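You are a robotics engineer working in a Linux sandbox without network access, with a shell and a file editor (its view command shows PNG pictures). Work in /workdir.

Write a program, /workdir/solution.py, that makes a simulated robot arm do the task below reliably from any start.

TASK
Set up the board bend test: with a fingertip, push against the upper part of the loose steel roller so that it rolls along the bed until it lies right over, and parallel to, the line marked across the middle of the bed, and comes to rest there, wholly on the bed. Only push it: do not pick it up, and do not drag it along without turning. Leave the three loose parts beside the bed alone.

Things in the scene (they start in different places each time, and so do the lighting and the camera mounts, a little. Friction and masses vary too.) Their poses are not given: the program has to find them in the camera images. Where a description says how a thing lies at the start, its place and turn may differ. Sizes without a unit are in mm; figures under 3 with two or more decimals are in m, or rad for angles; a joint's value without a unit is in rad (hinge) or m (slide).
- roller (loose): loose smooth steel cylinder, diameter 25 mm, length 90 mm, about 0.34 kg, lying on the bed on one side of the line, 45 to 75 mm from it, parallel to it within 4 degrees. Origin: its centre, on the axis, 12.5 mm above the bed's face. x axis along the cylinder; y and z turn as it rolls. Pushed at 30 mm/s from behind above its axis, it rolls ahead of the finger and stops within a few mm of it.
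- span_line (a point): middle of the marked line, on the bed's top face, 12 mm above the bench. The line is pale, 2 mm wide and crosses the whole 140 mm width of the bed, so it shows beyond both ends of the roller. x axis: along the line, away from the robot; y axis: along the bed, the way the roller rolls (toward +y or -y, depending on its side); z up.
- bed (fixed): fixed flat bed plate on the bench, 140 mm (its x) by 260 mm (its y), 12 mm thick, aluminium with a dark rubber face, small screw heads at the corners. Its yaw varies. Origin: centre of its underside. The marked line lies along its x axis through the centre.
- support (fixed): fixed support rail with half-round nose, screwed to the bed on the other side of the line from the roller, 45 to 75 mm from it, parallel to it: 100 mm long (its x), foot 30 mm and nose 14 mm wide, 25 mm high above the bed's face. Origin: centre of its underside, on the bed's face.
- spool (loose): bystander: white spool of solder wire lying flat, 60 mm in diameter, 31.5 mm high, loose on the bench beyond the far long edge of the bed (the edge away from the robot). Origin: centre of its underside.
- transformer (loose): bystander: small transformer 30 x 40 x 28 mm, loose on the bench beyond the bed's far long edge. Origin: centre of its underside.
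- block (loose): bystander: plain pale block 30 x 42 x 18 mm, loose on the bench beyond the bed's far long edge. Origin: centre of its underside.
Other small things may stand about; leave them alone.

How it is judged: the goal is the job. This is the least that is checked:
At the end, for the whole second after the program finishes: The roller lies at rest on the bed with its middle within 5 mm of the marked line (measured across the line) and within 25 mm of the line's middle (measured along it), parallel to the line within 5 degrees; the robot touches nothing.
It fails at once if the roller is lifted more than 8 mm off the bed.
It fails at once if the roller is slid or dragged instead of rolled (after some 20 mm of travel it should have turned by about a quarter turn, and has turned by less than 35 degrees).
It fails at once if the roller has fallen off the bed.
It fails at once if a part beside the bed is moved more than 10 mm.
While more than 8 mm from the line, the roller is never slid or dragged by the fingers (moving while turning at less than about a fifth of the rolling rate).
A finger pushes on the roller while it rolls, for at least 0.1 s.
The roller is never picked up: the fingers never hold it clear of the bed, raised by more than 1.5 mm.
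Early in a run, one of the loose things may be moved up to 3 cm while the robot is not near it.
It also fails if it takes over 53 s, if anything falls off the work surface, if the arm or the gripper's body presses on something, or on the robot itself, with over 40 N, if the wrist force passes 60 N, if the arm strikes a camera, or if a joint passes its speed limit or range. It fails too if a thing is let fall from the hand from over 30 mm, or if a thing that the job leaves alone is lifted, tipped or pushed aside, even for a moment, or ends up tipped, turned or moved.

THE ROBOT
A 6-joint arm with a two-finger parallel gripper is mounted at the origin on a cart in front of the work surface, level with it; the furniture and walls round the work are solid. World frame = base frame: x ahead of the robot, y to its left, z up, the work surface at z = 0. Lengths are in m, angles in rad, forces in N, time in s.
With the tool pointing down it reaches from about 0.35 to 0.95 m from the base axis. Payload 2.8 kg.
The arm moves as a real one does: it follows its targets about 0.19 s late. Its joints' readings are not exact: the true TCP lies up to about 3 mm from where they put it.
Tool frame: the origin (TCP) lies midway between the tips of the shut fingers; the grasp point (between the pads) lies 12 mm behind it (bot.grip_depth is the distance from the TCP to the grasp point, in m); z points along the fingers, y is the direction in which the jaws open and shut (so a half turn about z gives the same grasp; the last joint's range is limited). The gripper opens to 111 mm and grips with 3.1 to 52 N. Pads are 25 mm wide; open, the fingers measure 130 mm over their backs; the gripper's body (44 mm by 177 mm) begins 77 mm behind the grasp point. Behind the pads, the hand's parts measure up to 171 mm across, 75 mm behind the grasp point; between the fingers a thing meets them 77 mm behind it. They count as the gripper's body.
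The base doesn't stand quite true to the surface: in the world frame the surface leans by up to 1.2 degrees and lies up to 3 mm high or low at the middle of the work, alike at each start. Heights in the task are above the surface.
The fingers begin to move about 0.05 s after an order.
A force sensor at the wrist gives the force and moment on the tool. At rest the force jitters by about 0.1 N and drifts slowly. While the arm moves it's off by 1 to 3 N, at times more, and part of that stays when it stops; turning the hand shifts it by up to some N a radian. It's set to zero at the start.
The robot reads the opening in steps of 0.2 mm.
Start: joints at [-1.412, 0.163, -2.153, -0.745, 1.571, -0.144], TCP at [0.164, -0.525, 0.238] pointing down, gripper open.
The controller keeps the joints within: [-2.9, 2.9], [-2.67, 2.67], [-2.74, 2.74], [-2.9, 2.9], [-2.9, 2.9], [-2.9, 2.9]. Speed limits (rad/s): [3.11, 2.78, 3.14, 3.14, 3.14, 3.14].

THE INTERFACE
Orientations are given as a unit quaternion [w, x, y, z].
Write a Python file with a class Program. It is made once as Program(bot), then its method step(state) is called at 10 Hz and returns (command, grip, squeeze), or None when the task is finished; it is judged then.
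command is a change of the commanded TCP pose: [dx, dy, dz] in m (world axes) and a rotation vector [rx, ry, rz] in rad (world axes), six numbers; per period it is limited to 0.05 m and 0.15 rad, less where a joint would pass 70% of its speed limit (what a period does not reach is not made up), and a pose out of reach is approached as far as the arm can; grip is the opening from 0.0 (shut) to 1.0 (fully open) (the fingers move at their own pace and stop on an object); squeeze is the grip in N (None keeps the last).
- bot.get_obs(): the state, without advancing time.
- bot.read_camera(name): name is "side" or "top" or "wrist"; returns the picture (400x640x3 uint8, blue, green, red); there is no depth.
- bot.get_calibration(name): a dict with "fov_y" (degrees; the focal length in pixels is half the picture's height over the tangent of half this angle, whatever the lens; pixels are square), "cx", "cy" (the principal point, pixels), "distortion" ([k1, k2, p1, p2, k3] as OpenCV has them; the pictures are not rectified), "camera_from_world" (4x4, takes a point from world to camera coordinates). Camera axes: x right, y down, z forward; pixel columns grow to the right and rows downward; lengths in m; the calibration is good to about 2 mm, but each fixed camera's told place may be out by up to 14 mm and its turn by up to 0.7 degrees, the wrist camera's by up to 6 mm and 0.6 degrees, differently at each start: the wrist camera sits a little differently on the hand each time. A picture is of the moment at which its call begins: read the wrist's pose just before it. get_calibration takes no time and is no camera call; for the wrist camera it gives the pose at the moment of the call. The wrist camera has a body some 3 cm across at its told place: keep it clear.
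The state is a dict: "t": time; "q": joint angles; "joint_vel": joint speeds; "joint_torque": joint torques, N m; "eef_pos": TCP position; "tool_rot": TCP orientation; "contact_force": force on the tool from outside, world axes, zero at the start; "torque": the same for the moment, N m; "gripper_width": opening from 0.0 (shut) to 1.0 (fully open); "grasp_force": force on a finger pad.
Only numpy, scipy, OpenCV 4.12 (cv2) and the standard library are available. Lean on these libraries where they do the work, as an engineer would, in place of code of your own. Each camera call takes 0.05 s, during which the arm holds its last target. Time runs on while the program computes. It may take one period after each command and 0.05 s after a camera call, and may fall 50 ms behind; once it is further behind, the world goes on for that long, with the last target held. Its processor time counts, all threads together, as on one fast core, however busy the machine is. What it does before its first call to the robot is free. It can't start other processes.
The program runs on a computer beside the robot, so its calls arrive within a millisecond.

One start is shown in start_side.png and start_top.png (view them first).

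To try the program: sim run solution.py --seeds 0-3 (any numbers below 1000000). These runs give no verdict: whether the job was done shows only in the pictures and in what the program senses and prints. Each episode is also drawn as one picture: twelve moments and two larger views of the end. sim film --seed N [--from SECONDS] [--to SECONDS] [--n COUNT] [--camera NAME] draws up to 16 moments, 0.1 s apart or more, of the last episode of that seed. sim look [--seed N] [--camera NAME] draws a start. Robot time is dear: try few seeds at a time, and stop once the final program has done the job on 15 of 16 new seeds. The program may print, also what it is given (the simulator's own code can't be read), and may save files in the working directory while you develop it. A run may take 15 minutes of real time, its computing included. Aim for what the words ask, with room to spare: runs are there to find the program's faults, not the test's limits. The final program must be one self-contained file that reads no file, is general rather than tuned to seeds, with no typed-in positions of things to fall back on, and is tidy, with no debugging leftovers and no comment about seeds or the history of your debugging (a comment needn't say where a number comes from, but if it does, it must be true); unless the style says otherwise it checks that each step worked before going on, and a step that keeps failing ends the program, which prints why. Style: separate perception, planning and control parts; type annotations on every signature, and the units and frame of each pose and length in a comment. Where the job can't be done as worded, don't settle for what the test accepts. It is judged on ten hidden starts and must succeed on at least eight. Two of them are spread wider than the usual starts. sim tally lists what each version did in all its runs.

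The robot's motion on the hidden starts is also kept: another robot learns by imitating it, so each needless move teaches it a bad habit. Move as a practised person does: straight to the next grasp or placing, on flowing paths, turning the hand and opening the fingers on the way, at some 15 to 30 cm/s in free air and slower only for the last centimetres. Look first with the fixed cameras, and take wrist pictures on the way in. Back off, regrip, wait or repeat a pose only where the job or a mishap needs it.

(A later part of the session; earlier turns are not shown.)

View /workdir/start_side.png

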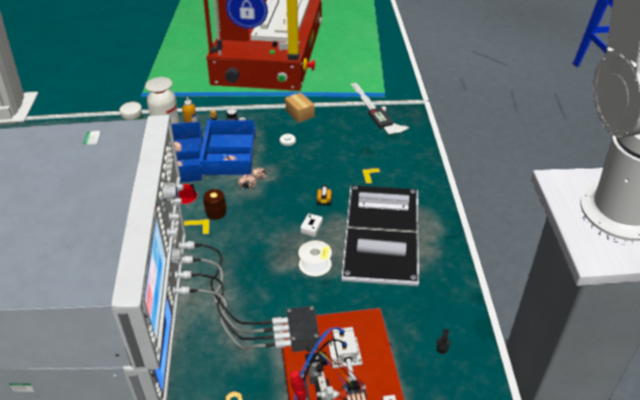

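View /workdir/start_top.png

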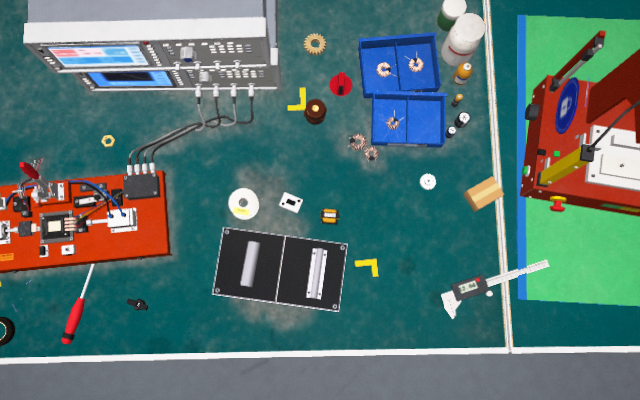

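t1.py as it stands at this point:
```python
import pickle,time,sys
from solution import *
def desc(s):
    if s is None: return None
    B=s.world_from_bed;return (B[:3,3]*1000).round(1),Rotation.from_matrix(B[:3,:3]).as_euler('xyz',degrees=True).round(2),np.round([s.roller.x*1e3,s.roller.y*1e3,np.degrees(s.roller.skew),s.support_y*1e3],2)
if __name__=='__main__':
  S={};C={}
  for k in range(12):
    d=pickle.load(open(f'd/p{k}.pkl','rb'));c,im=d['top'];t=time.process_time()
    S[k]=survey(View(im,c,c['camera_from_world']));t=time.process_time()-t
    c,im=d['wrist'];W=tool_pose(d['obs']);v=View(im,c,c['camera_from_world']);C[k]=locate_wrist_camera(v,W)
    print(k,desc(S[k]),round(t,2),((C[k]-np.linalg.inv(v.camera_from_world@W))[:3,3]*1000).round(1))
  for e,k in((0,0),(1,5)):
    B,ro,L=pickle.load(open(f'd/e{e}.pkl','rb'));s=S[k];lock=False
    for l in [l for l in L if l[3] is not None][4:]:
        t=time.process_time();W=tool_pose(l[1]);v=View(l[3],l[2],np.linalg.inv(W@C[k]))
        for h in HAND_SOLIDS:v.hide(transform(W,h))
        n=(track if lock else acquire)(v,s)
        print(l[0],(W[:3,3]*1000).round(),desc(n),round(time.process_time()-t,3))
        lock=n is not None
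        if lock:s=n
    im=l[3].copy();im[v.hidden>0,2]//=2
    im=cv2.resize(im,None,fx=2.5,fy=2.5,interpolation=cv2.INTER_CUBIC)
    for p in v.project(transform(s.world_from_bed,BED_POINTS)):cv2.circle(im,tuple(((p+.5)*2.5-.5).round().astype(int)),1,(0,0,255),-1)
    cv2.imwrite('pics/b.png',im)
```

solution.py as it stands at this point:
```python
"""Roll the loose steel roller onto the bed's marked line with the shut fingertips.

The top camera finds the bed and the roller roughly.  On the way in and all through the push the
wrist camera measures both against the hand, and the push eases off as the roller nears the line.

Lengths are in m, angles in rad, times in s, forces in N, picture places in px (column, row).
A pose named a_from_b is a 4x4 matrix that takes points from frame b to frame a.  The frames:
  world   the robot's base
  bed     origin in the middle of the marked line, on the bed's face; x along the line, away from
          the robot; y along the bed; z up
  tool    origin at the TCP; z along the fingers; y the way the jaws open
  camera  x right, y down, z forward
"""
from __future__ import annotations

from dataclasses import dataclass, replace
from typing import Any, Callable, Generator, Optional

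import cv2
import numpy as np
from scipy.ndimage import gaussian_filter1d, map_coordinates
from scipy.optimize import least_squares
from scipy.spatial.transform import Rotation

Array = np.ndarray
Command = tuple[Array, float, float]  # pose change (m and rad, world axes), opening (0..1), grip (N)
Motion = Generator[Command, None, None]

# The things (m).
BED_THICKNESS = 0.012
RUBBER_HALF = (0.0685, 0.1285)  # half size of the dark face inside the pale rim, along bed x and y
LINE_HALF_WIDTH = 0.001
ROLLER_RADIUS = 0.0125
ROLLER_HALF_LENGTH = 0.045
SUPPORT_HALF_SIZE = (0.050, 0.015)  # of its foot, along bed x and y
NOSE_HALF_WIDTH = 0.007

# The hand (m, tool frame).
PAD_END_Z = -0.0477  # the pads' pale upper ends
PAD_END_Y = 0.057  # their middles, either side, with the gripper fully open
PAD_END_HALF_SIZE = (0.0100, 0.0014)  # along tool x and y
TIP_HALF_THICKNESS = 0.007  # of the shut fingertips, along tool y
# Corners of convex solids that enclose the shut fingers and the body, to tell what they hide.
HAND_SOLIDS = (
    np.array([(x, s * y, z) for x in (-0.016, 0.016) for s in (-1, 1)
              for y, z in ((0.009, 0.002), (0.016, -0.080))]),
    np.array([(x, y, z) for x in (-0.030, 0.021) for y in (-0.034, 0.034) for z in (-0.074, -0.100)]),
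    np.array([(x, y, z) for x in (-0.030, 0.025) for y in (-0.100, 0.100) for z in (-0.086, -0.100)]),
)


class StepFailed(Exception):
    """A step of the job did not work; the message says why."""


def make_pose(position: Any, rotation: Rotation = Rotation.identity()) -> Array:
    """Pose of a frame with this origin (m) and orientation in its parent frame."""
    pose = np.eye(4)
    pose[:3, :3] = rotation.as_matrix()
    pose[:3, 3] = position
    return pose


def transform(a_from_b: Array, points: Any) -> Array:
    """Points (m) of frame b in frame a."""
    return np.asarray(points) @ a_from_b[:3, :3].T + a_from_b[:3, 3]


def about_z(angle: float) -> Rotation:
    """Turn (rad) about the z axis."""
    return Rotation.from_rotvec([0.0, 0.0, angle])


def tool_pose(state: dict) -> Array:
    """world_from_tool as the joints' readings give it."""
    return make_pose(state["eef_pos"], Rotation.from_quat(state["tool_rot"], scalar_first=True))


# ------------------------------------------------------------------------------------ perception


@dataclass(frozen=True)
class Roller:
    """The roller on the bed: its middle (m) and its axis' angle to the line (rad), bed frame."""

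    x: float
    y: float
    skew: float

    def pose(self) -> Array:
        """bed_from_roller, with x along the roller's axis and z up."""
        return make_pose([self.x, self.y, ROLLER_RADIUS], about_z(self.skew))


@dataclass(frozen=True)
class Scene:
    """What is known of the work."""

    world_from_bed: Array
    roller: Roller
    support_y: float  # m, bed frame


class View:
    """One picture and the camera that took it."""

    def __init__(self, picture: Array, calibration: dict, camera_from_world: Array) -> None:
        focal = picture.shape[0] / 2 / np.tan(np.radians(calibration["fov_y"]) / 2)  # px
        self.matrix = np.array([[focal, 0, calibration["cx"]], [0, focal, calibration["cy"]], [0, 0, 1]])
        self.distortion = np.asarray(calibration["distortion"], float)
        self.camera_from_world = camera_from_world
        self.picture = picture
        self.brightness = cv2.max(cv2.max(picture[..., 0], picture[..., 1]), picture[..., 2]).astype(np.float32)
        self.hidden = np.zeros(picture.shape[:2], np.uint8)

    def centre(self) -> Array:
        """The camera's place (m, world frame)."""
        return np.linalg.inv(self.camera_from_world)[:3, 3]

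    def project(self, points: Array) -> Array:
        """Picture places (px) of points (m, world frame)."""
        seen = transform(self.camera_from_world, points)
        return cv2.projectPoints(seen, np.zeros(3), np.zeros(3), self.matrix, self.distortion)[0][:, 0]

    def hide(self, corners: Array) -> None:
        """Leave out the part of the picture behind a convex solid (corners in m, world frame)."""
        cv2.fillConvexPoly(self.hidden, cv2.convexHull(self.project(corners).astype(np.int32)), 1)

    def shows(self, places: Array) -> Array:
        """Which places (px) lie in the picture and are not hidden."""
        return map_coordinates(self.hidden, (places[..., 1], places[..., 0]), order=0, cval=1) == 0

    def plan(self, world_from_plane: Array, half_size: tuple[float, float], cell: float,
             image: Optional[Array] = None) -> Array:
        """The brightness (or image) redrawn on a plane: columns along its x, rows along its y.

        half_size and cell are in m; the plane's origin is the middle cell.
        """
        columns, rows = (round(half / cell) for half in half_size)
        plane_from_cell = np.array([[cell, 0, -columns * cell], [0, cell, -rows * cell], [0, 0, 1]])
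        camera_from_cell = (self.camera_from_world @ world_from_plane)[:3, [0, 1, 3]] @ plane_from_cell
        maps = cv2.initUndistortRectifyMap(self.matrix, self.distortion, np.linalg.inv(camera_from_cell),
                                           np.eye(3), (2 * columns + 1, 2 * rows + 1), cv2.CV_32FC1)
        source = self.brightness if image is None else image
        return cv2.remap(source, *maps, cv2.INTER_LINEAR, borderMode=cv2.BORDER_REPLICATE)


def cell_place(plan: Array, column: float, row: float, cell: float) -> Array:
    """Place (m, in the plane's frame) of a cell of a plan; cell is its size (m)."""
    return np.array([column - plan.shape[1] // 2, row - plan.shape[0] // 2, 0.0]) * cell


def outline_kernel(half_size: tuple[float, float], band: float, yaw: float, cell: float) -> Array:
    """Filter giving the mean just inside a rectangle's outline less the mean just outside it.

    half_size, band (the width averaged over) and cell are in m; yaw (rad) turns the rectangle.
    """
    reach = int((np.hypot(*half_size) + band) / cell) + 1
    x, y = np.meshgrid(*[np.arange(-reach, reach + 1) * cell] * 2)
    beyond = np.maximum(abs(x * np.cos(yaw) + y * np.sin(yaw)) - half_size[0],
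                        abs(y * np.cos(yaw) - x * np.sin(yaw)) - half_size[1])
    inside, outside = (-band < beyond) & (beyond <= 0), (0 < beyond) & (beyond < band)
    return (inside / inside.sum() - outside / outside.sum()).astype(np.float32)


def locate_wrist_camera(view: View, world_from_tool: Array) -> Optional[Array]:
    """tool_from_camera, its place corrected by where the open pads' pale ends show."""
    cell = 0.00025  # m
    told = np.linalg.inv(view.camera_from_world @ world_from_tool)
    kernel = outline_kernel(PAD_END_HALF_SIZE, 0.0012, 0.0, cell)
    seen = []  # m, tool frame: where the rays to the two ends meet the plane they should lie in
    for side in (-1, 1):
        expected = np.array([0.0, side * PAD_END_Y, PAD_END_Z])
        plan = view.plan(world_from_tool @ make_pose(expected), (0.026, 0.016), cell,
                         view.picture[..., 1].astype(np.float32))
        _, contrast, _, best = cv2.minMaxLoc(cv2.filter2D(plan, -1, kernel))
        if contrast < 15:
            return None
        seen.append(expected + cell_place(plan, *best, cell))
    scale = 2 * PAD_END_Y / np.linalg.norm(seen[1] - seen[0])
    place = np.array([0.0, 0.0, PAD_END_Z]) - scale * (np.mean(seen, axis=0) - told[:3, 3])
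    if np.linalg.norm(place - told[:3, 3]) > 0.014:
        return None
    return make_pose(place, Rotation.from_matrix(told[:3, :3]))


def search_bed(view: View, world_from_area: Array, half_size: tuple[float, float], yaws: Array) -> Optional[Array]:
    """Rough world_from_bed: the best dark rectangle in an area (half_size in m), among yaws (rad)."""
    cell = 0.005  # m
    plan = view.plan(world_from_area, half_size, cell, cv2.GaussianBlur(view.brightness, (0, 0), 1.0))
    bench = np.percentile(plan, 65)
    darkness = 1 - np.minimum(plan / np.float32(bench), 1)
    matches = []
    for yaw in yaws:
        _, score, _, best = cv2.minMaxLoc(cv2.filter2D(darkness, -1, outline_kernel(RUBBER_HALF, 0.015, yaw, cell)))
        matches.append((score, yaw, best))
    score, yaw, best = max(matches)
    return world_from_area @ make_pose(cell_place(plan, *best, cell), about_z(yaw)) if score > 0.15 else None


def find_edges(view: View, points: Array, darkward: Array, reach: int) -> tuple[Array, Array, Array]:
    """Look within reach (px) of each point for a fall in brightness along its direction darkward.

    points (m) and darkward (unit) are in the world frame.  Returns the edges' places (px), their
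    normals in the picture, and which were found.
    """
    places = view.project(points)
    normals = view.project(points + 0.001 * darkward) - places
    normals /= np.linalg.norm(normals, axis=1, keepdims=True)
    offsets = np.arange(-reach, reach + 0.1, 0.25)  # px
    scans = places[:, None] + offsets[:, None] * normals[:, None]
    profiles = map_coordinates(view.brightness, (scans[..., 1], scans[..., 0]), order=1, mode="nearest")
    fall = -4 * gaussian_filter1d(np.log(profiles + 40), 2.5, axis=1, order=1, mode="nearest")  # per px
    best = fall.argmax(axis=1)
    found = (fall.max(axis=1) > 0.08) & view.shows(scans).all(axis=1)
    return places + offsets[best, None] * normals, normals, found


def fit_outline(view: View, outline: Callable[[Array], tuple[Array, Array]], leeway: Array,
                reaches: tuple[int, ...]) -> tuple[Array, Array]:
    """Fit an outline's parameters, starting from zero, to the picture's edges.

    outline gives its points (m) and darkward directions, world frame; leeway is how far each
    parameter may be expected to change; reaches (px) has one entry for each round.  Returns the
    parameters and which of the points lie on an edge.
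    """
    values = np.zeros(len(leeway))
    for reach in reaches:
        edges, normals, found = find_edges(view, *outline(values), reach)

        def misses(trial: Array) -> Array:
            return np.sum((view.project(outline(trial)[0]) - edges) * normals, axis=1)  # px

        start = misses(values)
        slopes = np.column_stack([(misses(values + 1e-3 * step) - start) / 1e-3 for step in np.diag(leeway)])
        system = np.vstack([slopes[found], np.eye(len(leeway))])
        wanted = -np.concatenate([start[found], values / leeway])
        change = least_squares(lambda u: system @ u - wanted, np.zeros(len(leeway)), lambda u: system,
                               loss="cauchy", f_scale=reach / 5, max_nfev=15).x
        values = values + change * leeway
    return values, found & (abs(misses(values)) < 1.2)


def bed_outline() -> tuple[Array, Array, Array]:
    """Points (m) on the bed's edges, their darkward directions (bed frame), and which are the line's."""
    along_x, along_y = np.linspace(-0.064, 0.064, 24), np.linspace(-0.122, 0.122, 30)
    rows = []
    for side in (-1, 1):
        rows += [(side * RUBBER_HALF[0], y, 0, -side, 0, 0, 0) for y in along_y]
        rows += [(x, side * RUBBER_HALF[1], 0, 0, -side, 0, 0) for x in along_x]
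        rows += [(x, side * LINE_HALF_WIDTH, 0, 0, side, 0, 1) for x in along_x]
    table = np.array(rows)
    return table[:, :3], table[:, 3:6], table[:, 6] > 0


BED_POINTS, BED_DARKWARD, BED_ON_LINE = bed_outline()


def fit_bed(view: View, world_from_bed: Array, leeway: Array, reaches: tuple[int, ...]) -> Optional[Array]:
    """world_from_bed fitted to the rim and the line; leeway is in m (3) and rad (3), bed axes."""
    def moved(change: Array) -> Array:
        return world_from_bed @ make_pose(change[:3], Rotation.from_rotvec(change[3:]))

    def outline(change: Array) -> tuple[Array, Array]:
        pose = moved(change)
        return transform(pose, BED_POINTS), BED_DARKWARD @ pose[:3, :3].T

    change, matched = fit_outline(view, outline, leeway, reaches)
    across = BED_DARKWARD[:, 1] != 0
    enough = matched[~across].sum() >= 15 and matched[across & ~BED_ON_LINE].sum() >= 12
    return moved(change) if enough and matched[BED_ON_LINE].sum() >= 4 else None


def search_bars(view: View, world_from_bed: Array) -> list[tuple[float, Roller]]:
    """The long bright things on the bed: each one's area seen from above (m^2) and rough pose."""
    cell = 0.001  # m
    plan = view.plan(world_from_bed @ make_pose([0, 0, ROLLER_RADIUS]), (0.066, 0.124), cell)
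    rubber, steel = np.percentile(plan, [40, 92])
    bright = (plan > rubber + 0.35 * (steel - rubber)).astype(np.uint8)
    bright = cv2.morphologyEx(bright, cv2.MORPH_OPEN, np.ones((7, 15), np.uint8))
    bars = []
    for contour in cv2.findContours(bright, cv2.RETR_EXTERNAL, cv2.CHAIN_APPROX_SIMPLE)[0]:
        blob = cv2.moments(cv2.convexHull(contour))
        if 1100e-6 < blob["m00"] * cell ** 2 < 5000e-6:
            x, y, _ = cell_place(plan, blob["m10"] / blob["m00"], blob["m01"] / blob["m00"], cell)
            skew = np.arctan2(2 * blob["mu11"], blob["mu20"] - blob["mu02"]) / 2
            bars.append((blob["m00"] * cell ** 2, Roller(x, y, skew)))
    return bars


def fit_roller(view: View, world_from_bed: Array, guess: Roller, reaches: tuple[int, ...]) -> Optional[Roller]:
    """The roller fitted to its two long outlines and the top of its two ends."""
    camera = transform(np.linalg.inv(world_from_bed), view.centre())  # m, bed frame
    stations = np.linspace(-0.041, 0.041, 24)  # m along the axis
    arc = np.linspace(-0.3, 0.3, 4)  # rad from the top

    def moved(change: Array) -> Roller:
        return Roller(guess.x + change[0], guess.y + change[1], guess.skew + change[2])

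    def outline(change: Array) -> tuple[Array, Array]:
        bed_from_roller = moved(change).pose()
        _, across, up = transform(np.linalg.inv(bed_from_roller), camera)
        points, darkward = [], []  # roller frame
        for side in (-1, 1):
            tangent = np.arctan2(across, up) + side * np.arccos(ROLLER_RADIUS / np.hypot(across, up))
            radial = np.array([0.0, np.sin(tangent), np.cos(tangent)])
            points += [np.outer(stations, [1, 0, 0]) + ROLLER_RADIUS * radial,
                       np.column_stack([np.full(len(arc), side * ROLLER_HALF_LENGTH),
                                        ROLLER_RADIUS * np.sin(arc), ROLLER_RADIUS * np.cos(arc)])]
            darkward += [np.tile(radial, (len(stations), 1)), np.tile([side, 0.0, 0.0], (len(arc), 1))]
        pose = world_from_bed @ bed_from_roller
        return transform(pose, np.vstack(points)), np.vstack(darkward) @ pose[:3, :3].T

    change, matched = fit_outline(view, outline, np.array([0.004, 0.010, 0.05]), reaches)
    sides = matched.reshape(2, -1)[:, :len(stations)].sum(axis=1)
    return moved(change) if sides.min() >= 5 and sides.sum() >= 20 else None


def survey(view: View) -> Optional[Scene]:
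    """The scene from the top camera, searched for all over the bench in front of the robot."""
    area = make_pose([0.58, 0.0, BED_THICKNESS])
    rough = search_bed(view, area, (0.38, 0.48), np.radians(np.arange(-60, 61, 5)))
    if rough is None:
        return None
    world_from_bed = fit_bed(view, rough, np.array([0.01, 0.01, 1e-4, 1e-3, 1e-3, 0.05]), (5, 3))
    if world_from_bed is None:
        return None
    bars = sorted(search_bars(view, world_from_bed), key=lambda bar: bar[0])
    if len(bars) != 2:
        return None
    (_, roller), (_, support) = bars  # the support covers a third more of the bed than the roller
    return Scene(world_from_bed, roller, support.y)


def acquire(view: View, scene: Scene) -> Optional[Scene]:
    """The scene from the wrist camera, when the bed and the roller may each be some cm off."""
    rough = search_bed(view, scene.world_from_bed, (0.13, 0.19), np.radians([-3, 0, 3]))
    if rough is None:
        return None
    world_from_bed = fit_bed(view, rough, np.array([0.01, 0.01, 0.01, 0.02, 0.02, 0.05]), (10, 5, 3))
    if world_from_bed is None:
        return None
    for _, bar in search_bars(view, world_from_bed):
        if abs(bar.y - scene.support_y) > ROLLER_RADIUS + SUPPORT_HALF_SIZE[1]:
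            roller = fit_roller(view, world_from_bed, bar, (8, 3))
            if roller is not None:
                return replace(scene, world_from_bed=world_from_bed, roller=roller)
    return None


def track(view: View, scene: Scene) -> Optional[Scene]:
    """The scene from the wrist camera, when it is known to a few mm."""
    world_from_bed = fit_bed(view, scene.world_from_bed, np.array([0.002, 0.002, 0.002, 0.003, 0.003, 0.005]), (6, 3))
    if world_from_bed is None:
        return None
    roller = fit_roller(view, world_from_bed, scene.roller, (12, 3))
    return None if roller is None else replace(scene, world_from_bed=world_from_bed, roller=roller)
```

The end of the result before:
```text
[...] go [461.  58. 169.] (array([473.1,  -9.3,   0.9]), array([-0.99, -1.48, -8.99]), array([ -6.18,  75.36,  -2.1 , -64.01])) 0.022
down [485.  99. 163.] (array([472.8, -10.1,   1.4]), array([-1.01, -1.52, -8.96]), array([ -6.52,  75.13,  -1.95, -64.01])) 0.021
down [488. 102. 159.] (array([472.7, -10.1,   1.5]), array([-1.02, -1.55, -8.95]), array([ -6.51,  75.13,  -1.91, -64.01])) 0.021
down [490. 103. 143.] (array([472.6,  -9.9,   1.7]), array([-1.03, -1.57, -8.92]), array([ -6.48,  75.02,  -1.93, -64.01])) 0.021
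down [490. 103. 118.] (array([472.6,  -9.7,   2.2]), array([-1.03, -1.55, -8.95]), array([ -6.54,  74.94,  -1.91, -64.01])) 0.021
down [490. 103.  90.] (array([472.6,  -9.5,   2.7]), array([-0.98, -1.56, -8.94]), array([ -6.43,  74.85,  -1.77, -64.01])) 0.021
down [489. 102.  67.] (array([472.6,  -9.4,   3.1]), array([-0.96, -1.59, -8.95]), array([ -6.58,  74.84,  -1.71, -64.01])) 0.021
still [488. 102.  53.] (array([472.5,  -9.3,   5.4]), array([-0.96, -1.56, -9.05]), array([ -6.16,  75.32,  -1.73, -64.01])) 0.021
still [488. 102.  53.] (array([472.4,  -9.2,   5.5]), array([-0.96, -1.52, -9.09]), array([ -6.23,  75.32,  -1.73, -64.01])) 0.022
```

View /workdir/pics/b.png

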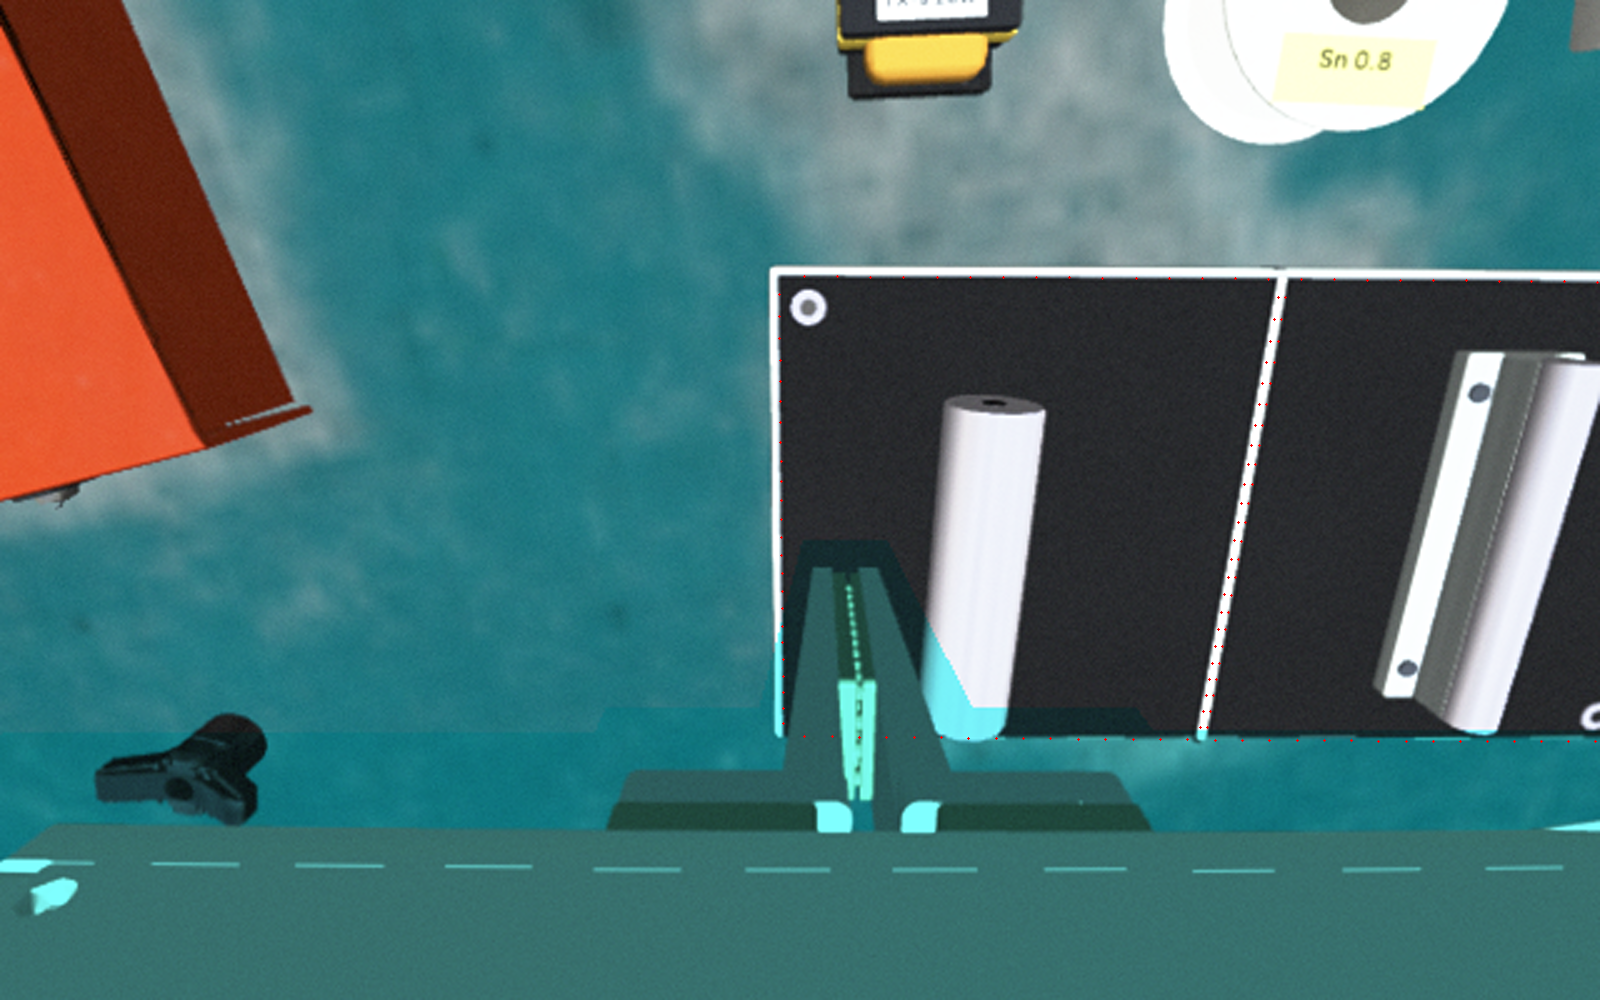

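```bash
cd /workdir; cat > t2.py <<'E'
import pickle
import solution as so
from solution import *
from t1 import desc
obs=[];init=[]
for e,k in((0,0),(1,5)):
    d=pickle.load(open(f'd/p{k}.pkl','rb'));c,im=d['top'];s=survey(View(im,c,c['camera_from_world']))
    c,im=d['wrist'];C=locate_wrist_camera(View(im,c,c['camera_from_world']),tool_pose(d['obs']))
    B,ro,L=pickle.load(open(f'd/e{e}.pkl','rb'));lock=False
    for l in [l for l in L if l[3] is not None][4:]:
        W=tool_pose(l[1]);v=View(l[3],l[2],np.linalg.inv(W@C))
        v.hide(transform(W,HAND_SOLIDS[0]));v.hidden[305 if e else 335:,240:450]=1;v.hidden[325 if e else 360:]=1
        n=(track if lock else acquire)(v,s)
        if n is None:continue
        lock=True;s=n;Bm=s.world_from_bed
        E,N,F=find_edges(v,transform(Bm,BED_POINTS),BED_DARKWARD@Bm[:3,:3].T,4)
        obs.append((e,W,v,E,N,F))
    init.append((C,Bm))
P=lambda x:make_pose(x[:3],Rotation.from_rotvec(x[3:6]))
def res(x,fr):
    r=[]
    pts=BED_POINTS.copy();pts[~BED_ON_LINE]-=BED_DARKWARD[~BED_ON_LINE]*[x[24],x[25],0];pts[BED_ON_LINE]+=BED_DARKWARD[BED_ON_LINE]*x[26]
    for i,(e,W,v,E,N,F) in enumerate(obs):
        C,B=init[e];v.camera_from_world=np.linalg.inv(W@C@P(x[12*e:]))
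        p=v.project(transform(B@P(x[12*e+6:]),pts)+x[29+3*i:32+3*i]);c=v.matrix[:2,2];p=c+(p-c)*(1+x[27]*fr)
        r.append((((p-E)*N).sum(1)-x[28]*fr)[F])
    return np.concatenate(r+[x[0:3]/.001,x[12:15]/.001,x[29:]/.0003,x[27:29]*.01])
for fr in(0,1):
    r=least_squares(res,np.zeros(29+3*len(obs)),args=(fr,),loss='soft_l1',f_scale=.3,x_scale='jac',max_nfev=30)
    x=r.x;print(np.median(abs(r.fun)),'dhx,dhy,dline',x[24:27]*1e3,'f,bias',x[27:29])
    for e in(0,1):print((x[12*e:12*e+3]*1e3).round(1),np.degrees(x[12*e+3:12*e+6]).round(2),desc(Scene(init[e][1]@P(x[12*e+6:]),Roller(0,0,0),0))[:2])
# hand landmarks in the tool frame
C=init[1][0];v=obs[-1][2]
def ray(u,w,x=None,z=None):
    r=cv2.undistortPoints(np.array([[[u/2.5,w/2.5]]]),v.matrix,v.distortion)[0,0];r=C[:3,:3]@np.r_[r,1]
    t=(z-C[2,3])/r[2] if z is not None else (x-C[0,3])/r[0]
    return ((C[:3,3]+t*r)*1e3).round(1)
print(ray(812,568,z=0),ray(878,568,z=0),ray(812,568,x=.0105),ray(785,770,x=.0105),ray(950,770,x=.0105),ray(628,770,x=.0105),ray(1118,770,x=.0105),ray(608,830,x=.0105),ray(1150,830,x=.0105),ray(300,828,z=-.0885),ray(1400,828,z=-.0885),ray(840,680,z=-.0477),ray(850,798,z=-.0477))
d=pickle.load(open('d/p4.pkl','rb'));c,im=d['top'];v=View(im,c,c['camera_from_world'])
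rough=search_bed(v,make_pose([.58,0,.012]),(.38,.48),np.radians(np.arange(-60,61,5)));print(rough)
b=fit_bed(v,rough,np.array([0.01, 0.01, 1e-4, 1e-3, 1e-3, 0.05]),(5,3));print(b)
if b is not None:print(search_bars(v,b))
E
OMP_NUM_THREADS=1 python3 t2.py
```

```text
0.1244552706359718 dhx,dhy,dline [-1.24811376 -1.17576114  0.78246589] f,bias [-2.38862658e-14  9.30696390e-15]
[-0.1  0.5  0.1] [0.46 0.13 0.17] (array([582.3, -27.1,   6.2]), array([  0.23,  -1.17, -19.69]))
[ 0.  -1.2 -0.1] [ 0.18 -0.27 -0.48] (array([476.9,  -7.8,   4.9]), array([ 0.  , -1.12, -8.77]))
0.11787259451975596 dhx,dhy,dline [-0.5401496  -0.32180419  0.23465211] f,bias [-0.00390085 -0.59295953]
[-0.   0.3  0.1] [0.56 0.18 0.17] (array([582.9, -27.9,   6.9]), array([  0.21,  -1.18, -19.69]))
[ 0.1 -1.1 -0.1] [ 0.31 -0.2  -0.46] (array([477.5,  -8.5,   5.4]), array([-0.06, -1.24, -8.76]))
[10.4 -7.4  0. ] [10.4  7.1  0. ] [10.5 -7.4 -0.2] [ 10.5 -11.3 -72. ] [ 10.5  10.9 -72. ] [ 10.5 -32.4 -72.1] [ 10.5  33.6 -72.1] [ 10.5 -32.3 -83.8] [ 10.5  33.2 -83.9] [ 14.4 -66.2 -88.5] [ 14.3  59.7 -88.5] [ 10.2  -3.  -47.7] [-12.7  -1.  -47.7]
[[ 0.96592583  0.25881905  0.          0.51      ]
 [-0.25881905  0.96592583  0.         -0.075     ]
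 [ 0.          0.          1.          0.012     ]
 [ 0.          0.          0.          1.        ]]
None
```

```bash
cd /workdir; python3 - <<'E'
s=open('solution.py').read()
s=s.replace("(0.0685, 0.1285)","(0.068, 0.128)").replace("(0.0100, 0.0014)","(0.0115, 0.0014)").replace("TIP_HALF_THICKNESS = 0.007 ","TIP_HALF_THICKNESS = 0.0073 ")
a=s.index("HAND_SOLIDS = (");b=s.index("class StepFailed")
s=s[:a]+'''HAND_SOLIDS = (
    np.array([(x, side * y, z) for x in (-0.013, 0.013) for side in (-1, 1)
              for y, z in ((0.0085, 0.001), (0.013, -0.080))]),
    np.array([(x, y, z) for x in (-0.030, 0.013) for y in (-0.034, 0.034) for z in (-0.072, -0.100)]),
    np.array([(x, y, z) for x in (-0.030, 0.017) for y in (-0.100, 0.100) for z in (-0.088, -0.100)]),
)


'''+s[b:]
s=s.replace('''    return places + offsets[best, None] * normals, normals, found
''','''    bias = 0.55  # px: blur and the logarithm shift an edge toward its dark side
    return places + (offsets[best, None] - bias) * normals, normals, found
''')
s=s.replace('''def fit_roller(view: View, world_from_bed: Array, guess: Roller, reaches: tuple[int, ...]) -> Optional[Roller]:
    """The roller fitted to its two long outlines and the top of its two ends."""''','''def fit_roller(view: View, world_from_bed: Array, guess: Roller) -> tuple[int, Roller]:
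    """The roller fitted to its two long outlines and the top of its ends, after the count of
    points that bear it out (0 unless both outlines do)."""''')
s=s.replace("np.array([0.004, 0.010, 0.05]), reaches)","np.array([0.004, 0.010, 0.05]), (10, 3))")
s=s.replace("    return moved(change) if sides.min() >= 5 and sides.sum() >= 20 else None","    return int(matched.sum()) if sides.min() >= 4 else 0, moved(change)")
s=s[:s.index("def survey(")]+'''def survey(view: View) -> Optional[Scene]:
    """The scene from the top camera, searched for all over the bench in front of the robot."""
    bench = make_pose([0.58, 0.0, BED_THICKNESS])
    world_from_bed = search_bed(view, bench, (0.38, 0.48), np.radians(np.arange(-60, 61, 6)))
    if world_from_bed is not None:
        world_from_bed = search_bed(view, world_from_bed, (0.10, 0.16), np.radians(np.arange(-4, 5)))
    if world_from_bed is None:
        return None
    bars = sorted(search_bars(view, world_from_bed), key=lambda bar: bar[0])
    if len(bars) != 2:
        return None
    (_, roller), (_, support) = bars  # the support covers a third more of the bed than the roller
    return Scene(world_from_bed, roller, support.y)


def measure(view: View, scene: Scene, tracking: bool) -> Optional[Scene]:
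    """The scene from the wrist camera; unless tracking, the bed may be some cm from where expected."""
    if tracking:
        world_from_bed = fit_bed(view, scene.world_from_bed,
                                 np.array([0.002, 0.002, 0.002, 0.003, 0.003, 0.005]), (6, 3))
    else:
        world_from_bed = search_bed(view, scene.world_from_bed, (0.13, 0.19), np.radians([-3, 0, 3]))
        if world_from_bed is not None:
            world_from_bed = fit_bed(view, world_from_bed,
                                     np.array([0.01, 0.01, 0.01, 0.02, 0.02, 0.05]), (10, 5, 3))
    if world_from_bed is None:
        return None
    guesses = [scene.roller] + [bar for _, bar in search_bars(view, world_from_bed)
                                if abs(bar.y - scene.support_y) > ROLLER_RADIUS + NOSE_HALF_WIDTH]
    count, roller = max((fit_roller(view, world_from_bed, guess) for guess in guesses[:2]), key=lambda fit: fit[0])
    return replace(scene, world_from_bed=world_from_bed, roller=roller) if count >= 18 else None


class Eyes:
    """Takes the pictures and keeps the latest knowledge of the scene."""

    def __init__(self, bot: Any) -> None:
        self.bot = bot
        self.misses = 0  # wrist pictures in a row that gave no measurement
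        self.tracking = False  # whether the last wrist picture gave one
        self.scene = self._insist(self._survey, "the top camera shows no bed with a roller and a support on it")
        self.tool_from_camera = self._insist(self._locate_camera, "the wrist camera does not show the open pads")

    @staticmethod
    def _insist(attempt: Callable[[], Any], complaint: str) -> Any:
        for _ in range(4):
            result = attempt()
            if result is not None:
                return result
        raise StepFailed(complaint)

    def _view(self, name: str) -> View:
        calibration = self.bot.get_calibration(name)
        return View(self.bot.read_camera(name), calibration, calibration["camera_from_world"])

    def _survey(self) -> Optional[Scene]:
        return survey(self._view("top"))

    def _locate_camera(self) -> Optional[Array]:
        world_from_tool = tool_pose(self.bot.get_obs())
        return locate_wrist_camera(self._view("wrist"), world_from_tool)

    def look(self) -> bool:
        """Measure the scene with the wrist camera, the fingers being shut; whether that worked."""
        world_from_tool = tool_pose(self.bot.get_obs())
        view = self._view("wrist")
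        view.camera_from_world = np.linalg.inv(world_from_tool @ self.tool_from_camera)
        for solid in HAND_SOLIDS:
            view.hide(transform(world_from_tool, solid))
        scene = measure(view, self.scene, self.tracking)
        self.tracking = scene is not None
        self.misses = 0 if self.tracking else self.misses + 1
        self.scene = scene or self.scene
        return self.tracking


# -------------------------------------------------------------------------------------- planning

PUSH_HEIGHT = 0.017  # m, of the fingertips above the bed's face: 4.5 mm above the roller's axis
START_GAP = 0.010  # m, between finger and roller as the finger comes down
LEAST_GAP = 0.003  # m, the same when the support leaves little room
TRAVEL_SPEED = 0.28  # m/s
TRAVEL_ACCELERATION = 0.5  # m/s^2
PUSH_SPEED = 0.028  # m/s
PUSH_BRAKING = 0.018  # m/s^2, gentle enough that the roller stays with the finger
CREEP_SPEED = 0.004  # m/s


def bezier(controls: Array) -> Array:
    """Closely spaced points (m) of the cubic curve with these four control points, in their frame."""
    u = np.linspace(0, 1, 300)[:, None]
    return np.hstack([(1 - u) ** 3, 3 * u * (1 - u) ** 2, 3 * u ** 2 * (1 - u), u ** 3]) @ controls


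def advance(path: Array, progress: float, distance: float) -> tuple[float, Array, float]:
    """Go a distance (m) along a path from progress (0..1): new progress, place and length left (m)."""
    lengths = np.concatenate([[0], np.cumsum(np.linalg.norm(np.diff(path, axis=0), axis=1))])
    marks = np.linspace(0, 1, len(path))
    done = min(np.interp(progress, marks, lengths) + distance, lengths[-1])
    place = np.array([np.interp(done, lengths, column) for column in path.T])
    return float(np.interp(done, lengths, marks)), place, lengths[-1] - done


def push_start(scene: Scene) -> Array:
    """Where the TCP comes down (m, world frame): behind the roller's middle, seen from the line."""
    roller, gap = scene.roller, START_GAP
    side = np.sign(roller.y)
    if side * scene.support_y > 0:
        room = abs(scene.support_y - roller.y) - NOSE_HALF_WIDTH - ROLLER_RADIUS - 2 * TIP_HALF_THICKNESS
        gap = min(gap, room / 2)
        if gap < LEAST_GAP:
            raise StepFailed("there is no room for the fingers between the roller and the support")
    behind = [0.0, side * (ROLLER_RADIUS + TIP_HALF_THICKNESS + gap), PUSH_HEIGHT - ROLLER_RADIUS]
    return transform(scene.world_from_bed @ roller.pose(), behind)


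def push_orientation(scene: Scene) -> Rotation:
    """The hand's orientation (world frame): down, a finger's back facing along the bed, the camera
    on the side away from the robot."""
    yaw = np.arctan2(scene.world_from_bed[1, 0], scene.world_from_bed[0, 0])
    return about_z(yaw) * Rotation.from_rotvec([np.pi, 0, 0])


def approach_path(start: Array, goal: Array) -> Array:
    """One sweep from start that ends straight down onto goal (m, world frame)."""
    span = np.linalg.norm((goal - start)[:2])
    over = goal + [0, 0, np.clip(0.4 * span, 0.045, 0.13)]
    midway = np.append((start[:2] + goal[:2]) / 2, max(start[2] - 0.1 * span, over[2]))
    return bezier(np.array([start, midway, over, goal]))


def retreat_path(start: Array, backward: Array) -> Array:
    """From start (m, world frame) a little backward (unit vector), off the roller, and up."""
    up = np.array([0.0, 0.0, 1.0])
    back = start + 0.005 * backward
    return bezier(np.array([start, back + 0.004 * up, back + 0.02 * up, back + 0.055 * up]))


def braking_speed(left: float, braking: float, final: float) -> float:
    """The speed (m/s) from which braking (m/s^2) gets down to final (m/s) within left (m)."""
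    return float(np.sqrt(final ** 2 + 2 * braking * max(left, 0.0)))


# --------------------------------------------------------------------------------------- control

PERIOD = 0.1  # s
PICTURE_TIME = 0.05  # s
ARM_LAG = 0.19  # s
GRIP_FORCE = 10.0  # N
BUMP_FORCE = 12.0  # N, change in the wrist force that means the hand has run into something
LOOK_DISTANCE = 0.33  # m, of the TCP from the bed's middle, within which wrist pictures are taken
SAFE_HEIGHT = 0.07  # m above the push's start; the hand goes no lower on an old measurement
MAX_MISSES = 10  # wrist pictures in a row without a measurement
ARRIVED = 0.001  # m, of the roller's middle from the line, to end the push
GOOD_ACROSS, GOOD_ALONG, GOOD_SKEW = 0.0035, 0.025, np.radians(5)  # m, m, rad: the final check
MAX_PUSHES = 3


class Arm:
    """Keeps the commanded TCP pose (m, world frame) and turns new targets into commands."""

    def __init__(self, state: dict) -> None:
        self.position = np.array(state["eef_pos"], float)
        self.orientation = Rotation.from_quat(state["tool_rot"], scalar_first=True)

    def command(self, position: Array, orientation: Optional[Rotation] = None) -> Command:
        """The command toward this pose (m, world frame), within one period's limits, fingers shut."""
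        shift = position - self.position
        turn = np.zeros(3) if orientation is None else (orientation * self.orientation.inv()).as_rotvec()
        shift *= 0.049 / max(np.linalg.norm(shift), 0.049)
        turn *= 0.145 / max(np.linalg.norm(turn), 0.145)
        self.position = self.position + shift
        self.orientation = Rotation.from_rotvec(turn) * self.orientation
        return np.concatenate([shift, turn]), 0.0, GRIP_FORCE


class Program:
    """Look, come down behind the roller, push it onto the line, lift off and check."""

    def __init__(self, bot: Any) -> None:
        self.bot = bot
        self.state = bot.get_obs()
        self.arm = Arm(self.state)
        self.job = self.run()

    def step(self, state: dict) -> Optional[Command]:
        self.state = state
        return next(self.job, None)

    def run(self) -> Motion:
        try:
            eyes = Eyes(self.bot)
            for _ in range(MAX_PUSHES):
                yield from self.approach(eyes)
                backward = yield from self.push(eyes)
                yield from self.retreat(backward)
                roller = yield from self.inspect(eyes)
                if abs(roller.y) <= GOOD_ACROSS:
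                    break
            self.conclude(roller)
        except StepFailed as failure:
            print(f"Stopped: {failure}.")
            if self.arm.position[2] < BED_THICKNESS + SAFE_HEIGHT:
                yield from self.retreat(np.zeros(3))

    def look(self, eyes: Eyes) -> bool:
        """Take a wrist measurement; whether it worked.  Too many misses end the job."""
        if not eyes.look() and eyes.misses > MAX_MISSES:
            raise StepFailed("the wrist camera does not find the bed and the roller")
        return eyes.tracking

    def guard(self, free_force: Array) -> None:
        """End the job if the wrist force has moved far from free_force (N, world axes)."""
        if np.linalg.norm(self.state["contact_force"] - free_force) > BUMP_FORCE:
            raise StepFailed("the hand ran into something")

    def approach(self, eyes: Eyes) -> Motion:
        """Sweep to behind the roller, turning the hand, shutting it and measuring on the way."""
        start, facing = self.arm.position, self.arm.orientation
        goal, orientation = push_start(eyes.scene), push_orientation(eyes.scene)
        free_force = self.state["contact_force"]
        progress, speed, left = 0.0, 0.0, np.inf
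        while left > 1e-6:
            period = PERIOD
            if np.linalg.norm((self.state["eef_pos"] - eyes.scene.world_from_bed[:3, 3])[:2]) < LOOK_DISTANCE:
                self.look(eyes)
                period += PICTURE_TIME
            goal = goal + 0.5 * (push_start(eyes.scene) - goal)
            orientation = push_orientation(eyes.scene)
            limit = braking_speed(left - speed * period, 0.7 * TRAVEL_ACCELERATION, PUSH_SPEED)
            speed = min(speed + TRAVEL_ACCELERATION * period, TRAVEL_SPEED, limit)
            if self.arm.position[2] - goal[2] < SAFE_HEIGHT:
                self.guard(free_force)
                if not eyes.tracking:
                    speed = 0.0
            else:
                free_force = self.state["contact_force"]
            progress, place, left = advance(approach_path(start, goal), progress, speed * period)
            turned = np.sin(min(progress / 0.7, 1.0) * np.pi / 2)
            turn = Rotation.from_rotvec(turned * (orientation * facing.inv()).as_rotvec())
            yield self.arm.command(place, turn * facing)

    def push(self, eyes: Eyes) -> Generator[Command, None, Array]:
        """Roll the roller to the line, easing off.  Returns the way back (unit, world frame)."""
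        period = PERIOD + PICTURE_TIME
        side = np.sign(eyes.scene.roller.y)
        forward = -side * (eyes.scene.world_from_bed @ eyes.scene.roller.pose())[:3, 1]
        free_force, deadline = self.state["contact_force"], self.state["t"] + 12.0
        speed = PUSH_SPEED
        while self.state["t"] < deadline:
            self.guard(free_force)
            seen = self.look(eyes)
            left = side * eyes.scene.roller.y
            if seen and left < ARRIVED:
                return -forward
            world_from_bed = eyes.scene.world_from_bed
            finger = transform(np.linalg.inv(world_from_bed), self.arm.position)  # m, bed frame
            if side * finger[1] < ROLLER_RADIUS:
                raise StepFailed("the finger has reached the line but the roller has not")
            coming = left - speed * ARM_LAG  # m, what will be left once the arm has caught up
            speed = min(PUSH_SPEED, braking_speed(coming - 0.002, PUSH_BRAKING, CREEP_SPEED))
            if eyes.misses > 1:
                speed = 0.0
            lift = 0.3 * (PUSH_HEIGHT - finger[2]) * world_from_bed[:3, 2]
            yield self.arm.command(self.arm.position + speed * period * forward + lift)
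        raise StepFailed("the roller does not reach the line")

    def retreat(self, backward: Array) -> Motion:
        """Take the finger off the roller along backward (unit or zero, world frame) and lift it."""
        path = retreat_path(self.arm.position, backward)
        progress, speed, left = 0.0, 0.0, np.inf
        while left > 1e-6:
            speed = min(speed + TRAVEL_ACCELERATION * PERIOD, braking_speed(left, TRAVEL_ACCELERATION, 0.02))
            progress, place, left = advance(path, progress, speed * PERIOD)
            yield self.arm.command(place)

    def inspect(self, eyes: Eyes) -> Generator[Command, None, Roller]:
        """The roller, once two pictures in a row show it at rest."""
        deadline = self.state["t"] + 5.0
        before = None
        while self.state["t"] < deadline:
            now = eyes.scene.roller if self.look(eyes) else None
            if now and before and abs(now.y - before.y) < 0.0003:
                return now
            before = now
            yield self.arm.command(self.arm.position)
        raise StepFailed("the roller does not come to rest")

    @staticmethod
    def conclude(roller: Roller) -> None:
        """Say where the roller lies, and whether that will do."""
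        where = (f"the roller lies {roller.y * 1000:+.1f} mm across the line and {roller.x * 1000:+.1f} mm "
                 f"along it, at {np.degrees(roller.skew):+.1f} degrees to it")
        good = abs(roller.y) <= GOOD_ACROSS and abs(roller.x) <= GOOD_ALONG and abs(roller.skew) <= GOOD_SKEW
        print(f"Done: {where}." if good else f"Not done: {where}.")
'''
open('solution.py','w').write(s)
E
sed -i 's/n=(track if lock else acquire)(v,s)/n=measure(v,s,lock)/' t1.py; OMP_NUM_THREADS=1 python3 t1.py
cat > dbg_tail.py <<'E'

import pickle as _pk, glob as _gl, time as _tm
_LOG=[];_PICS=[]
_ol=Eyes.look
def _look(self):
    o=self.bot.get_obs();r=_ol(self);s=self.scene
    _LOG.append(('look',o,r,s.world_from_bed,(s.roller.x,s.roller.y,s.roller.skew),s.support_y,self.tool_from_camera));return r
Eyes.look=_look
_ov=Eyes._view
def _v(self,name):
    o=self.bot.get_obs();c=self.bot.get_calibration(name);v=_ov(self,name);_PICS.append((name,o,c,v.picture));return v
Eyes._view=_v
_os=Program.step
def _step(self,st):
    c=_os(self,st);g=self.job.gi_yieldfrom if c is not None else None
    _LOG.append(('step',st,c,self.arm.position.copy(),g.__name__ if g else ''))
    if c is None:
        k=len(_gl.glob('/workdir/d/r*.pkl'));_pk.dump((_LOG,_PICS),open(f'/workdir/d/r{k}.pkl','wb'));print('log',k)
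    return c
Program.step=_step
E
cat > show.py <<'E'
import pickle,sys,numpy as np
np.set_printoptions(suppress=True,linewidth=200)
L,P=pickle.load(open(f'd/r{sys.argv[1]}.pkl','rb'));lk=None
for l in L:
    if l[0]=='look':lk=l;continue
    st=l[1];s=f"{st['t']:.2f} {l[4]:8s} v={np.linalg.norm(l[2][0][:3])*1e3 if l[2] else 0:5.1f} F{st['contact_force'].round(2)}"
    if lk:
        I=np.linalg.inv(lk[3]);tip=(I@np.r_[lk[1]['eef_pos'],1])[:3]*1e3;cm=(I@np.r_[l[3],1])[:3]*1e3;r=lk[4]
        s+=f" {int(lk[2])} bed{(lk[3][:3,3]*1e3).round(1)} tip{tip.round(1)} cmd{cm.round(1)} rol {r[0]*1e3:.1f} {r[1]*1e3:.1f} {np.degrees(r[2]):.2f} d={abs(tip[1]-r[1]*1e3):.1f}"
    print(s);lk=None
E
```

```text
0 (array([590., -25.,  12.]), array([  0.,   0., -18.]), array([ -1.3 , -47.56,  -5.04,  72.47])) 0.38 [ 3.4 -1.7  2.2]
1 (array([526.5,  65.2,  12. ]), array([ 0.,  0., 18.]), array([  1.99, -59.64,   0.06,  47.52])) 0.31 [2.5 4.3 1.5]
2 (array([435., -45.,  12.]), array([0., 0., 3.]), array([-1.000e-02, -6.448e+01,  1.000e-02,  4.629e+01])) 0.29 [-0.3  0.1  3.2]
3 (array([560., -75.,  12.]), array([  0.,   0., -18.]), array([  3.38, -52.78,  -0.97,  64.83])) 0.3 [ 4.9 -0.6 -0.3]
4 (array([510., -75.,  12.]), array([  0.,   0., -18.]), array([  1.91, -64.  ,   0.  ,  59.51])) 0.28 [-0.5  0.1 -4.4]
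5 (array([475.,  -5.,  12.]), array([ 0.,  0., -9.]), array([ -5.07,  73.45,  -1.8 , -63.08])) 0.3 [-3.7 -1.3 -2.3]
6 (array([445., -65.,  12.]), array([ 0.,  0., -6.]), array([  0.41,  46.55,   3.15, -57.45])) 0.3 [ 0.4 -1.6  4.8]
7 (array([570.,  55.,  12.]), array([  0.,   0., -12.]), array([ -0.36, -50.92,  -0.5 ,  55.66])) 0.31 [0.3 1.8 2. ]
8 (array([549. ,  49.9,  12. ]), array([ 0.,  0., 12.]), array([ -6.09,  58.05,  -2.16, -64.64])) 0.3 [1.5 2.3 2. ]
9 (array([535., -25.,  12.]), array([ 0.,  0., 12.]), array([ -5.78,  59.83,  -4.03, -45.51])) 0.31 [ 0.1 -2.2  2.2]
10 (array([ 475., -105.,   12.]), array([  0.,   0., -18.]), array([  7.8 ,  63.53,  -0.28, -46.52])) 0.31 [ 4.9 -1.6 -1. ]
11 (array([515., -25.,  12.]), array([  0.,   0., -12.]), array([ -1.78, -70.05,  -3.18,  73.74])) 0.29 [ 3.8  4.1 -2.3]
go [ 384. -270.  213.] (array([582. , -24.5,   7.4]), array([  0.93,  -1.15, -19.49]), array([ -0.19, -46.96,  -3.49,  72.47])) 0.069
go [ 486. -145.  194.] (array([581.7, -25.2,   6.6]), array([  0.89,  -1.16, -19.58]), array([  0.12, -47.21,  -3.23,  72.47])) 0.052
go [585. -31. 183.] (array([581.5, -26. ,   6.3]), array([  0.39,  -1.14, -19.51]), array([  0.1 , -47.49,  -3.36,  72.47])) 0.045
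go [658.  56. 173.] (array([581.7, -26.4,   6.3]), array([  0.37,  -1.12, -19.5 ]), array([-7.000e-02, -4.778e+01, -3.150e+00,  7.247e+01])) 0.043
down [693.  96. 164.] (array([582. , -26.4,   6.7]), array([  0.42,  -1.09, -19.57]), array([ 3.000e-02, -4.754e+01, -3.250e+00,  7.247e+01])) 0.039
down [695.  98. 158.] (array([582.1, -26.3,   6.9]), array([  0.47,  -1.07, -19.62]), array([  0.22, -47.51,  -3.26,  72.47])) 0.033
down [699.  99. 144.] (array([582.1, -26.4,   6.9]), array([  0.52,  -0.99, -19.63]), array([ 4.000e-02, -4.750e+01, -3.120e+00,  7.247e+01])) 0.033
down [697.  99. 116.] (array([582. , -26.6,   6.9]), array([  0.53,  -0.94, -19.63]), array([-5.000e-02, -4.752e+01, -3.460e+00,  7.247e+01])) 0.034
down [696.  99.  89.] None 0.011
down [696.  99.  66.] None 0.041
still [696.  99.  53.] None 0.048
still [696.  99.  53.] None 0.037
go [ 298. -267.  208.] (array([476.8,  -8.5,   2.3]), array([ 0.19, -0.78, -9.04]), array([ -7.31,  75.38,  -1.37, -63.08])) 0.06
go [ 363. -144.  197.] (array([476. ,  -8.9,   3.2]), array([ 0.1 , -0.79, -9.09]), array([ -7.27,  75.14,  -1.6 , -63.08])) 0.032
go [417. -28. 180.] (array([475.4,  -9.3,   4. ]), array([-0.38, -0.83, -9.09]), array([ -7.21,  75.53,  -1.6 , -63.08])) 0.034
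go [461.  58. 169.] (array([474.9,  -9.5,   4.5]), array([-0.37, -0.92, -9.1 ]), array([ -7.24,  75.22,  -1.88, -63.08])) 0.036
down [485.  99. 163.] (array([474.9,  -9.4,   5.4]), array([-0.46, -1.31, -9.07]), array([ -7.26,  75.11,  -1.82, -63.08])) 0.036
down [488. 102. 159.] (array([474.9,  -9.3,   5.5]), array([-0.47, -1.33, -9.05]), array([ -7.2 ,  75.14,  -2.06, -63.08])) 0.034
down [490. 103. 143.] (array([474.8,  -9.2,   5.6]), array([-0.48, -1.32, -9.04]), array([ -7.23,  75.16,  -2.27, -63.08])) 0.035
down [490. 103. 118.] (array([474.8,  -9.1,   5.7]), array([-0.46, -1.31, -9.06]), array([ -7.18,  75.13,  -2.22, -63.08])) 0.034
down [490. 103.  90.] (array([474.7,  -8.9,   5.8]), array([-0.44, -1.32, -9.06]), array([ -7.16,  75.1 ,  -2.22, -63.08])) 0.034
down [489. 102.  67.] (array([474.7,  -8.8,   6. ]), array([-0.43, -1.32, -9.09]), array([ -7.23,  75.06,  -2.09, -63.08])) 0.032
still [488. 102.  53.] (array([474.6,  -8.8,   6.2]), array([-0.43, -1.32, -9.08]), array([ -7.16,  75.1 ,  -2.11, -63.08])) 0.034
still [488. 102.  53.] (array([474.6,  -8.7,   6.2]), array([-0.43, -1.3 , -9.11]), array([ -7.19,  75.13,  -2.14, -63.08])) 0.03
```

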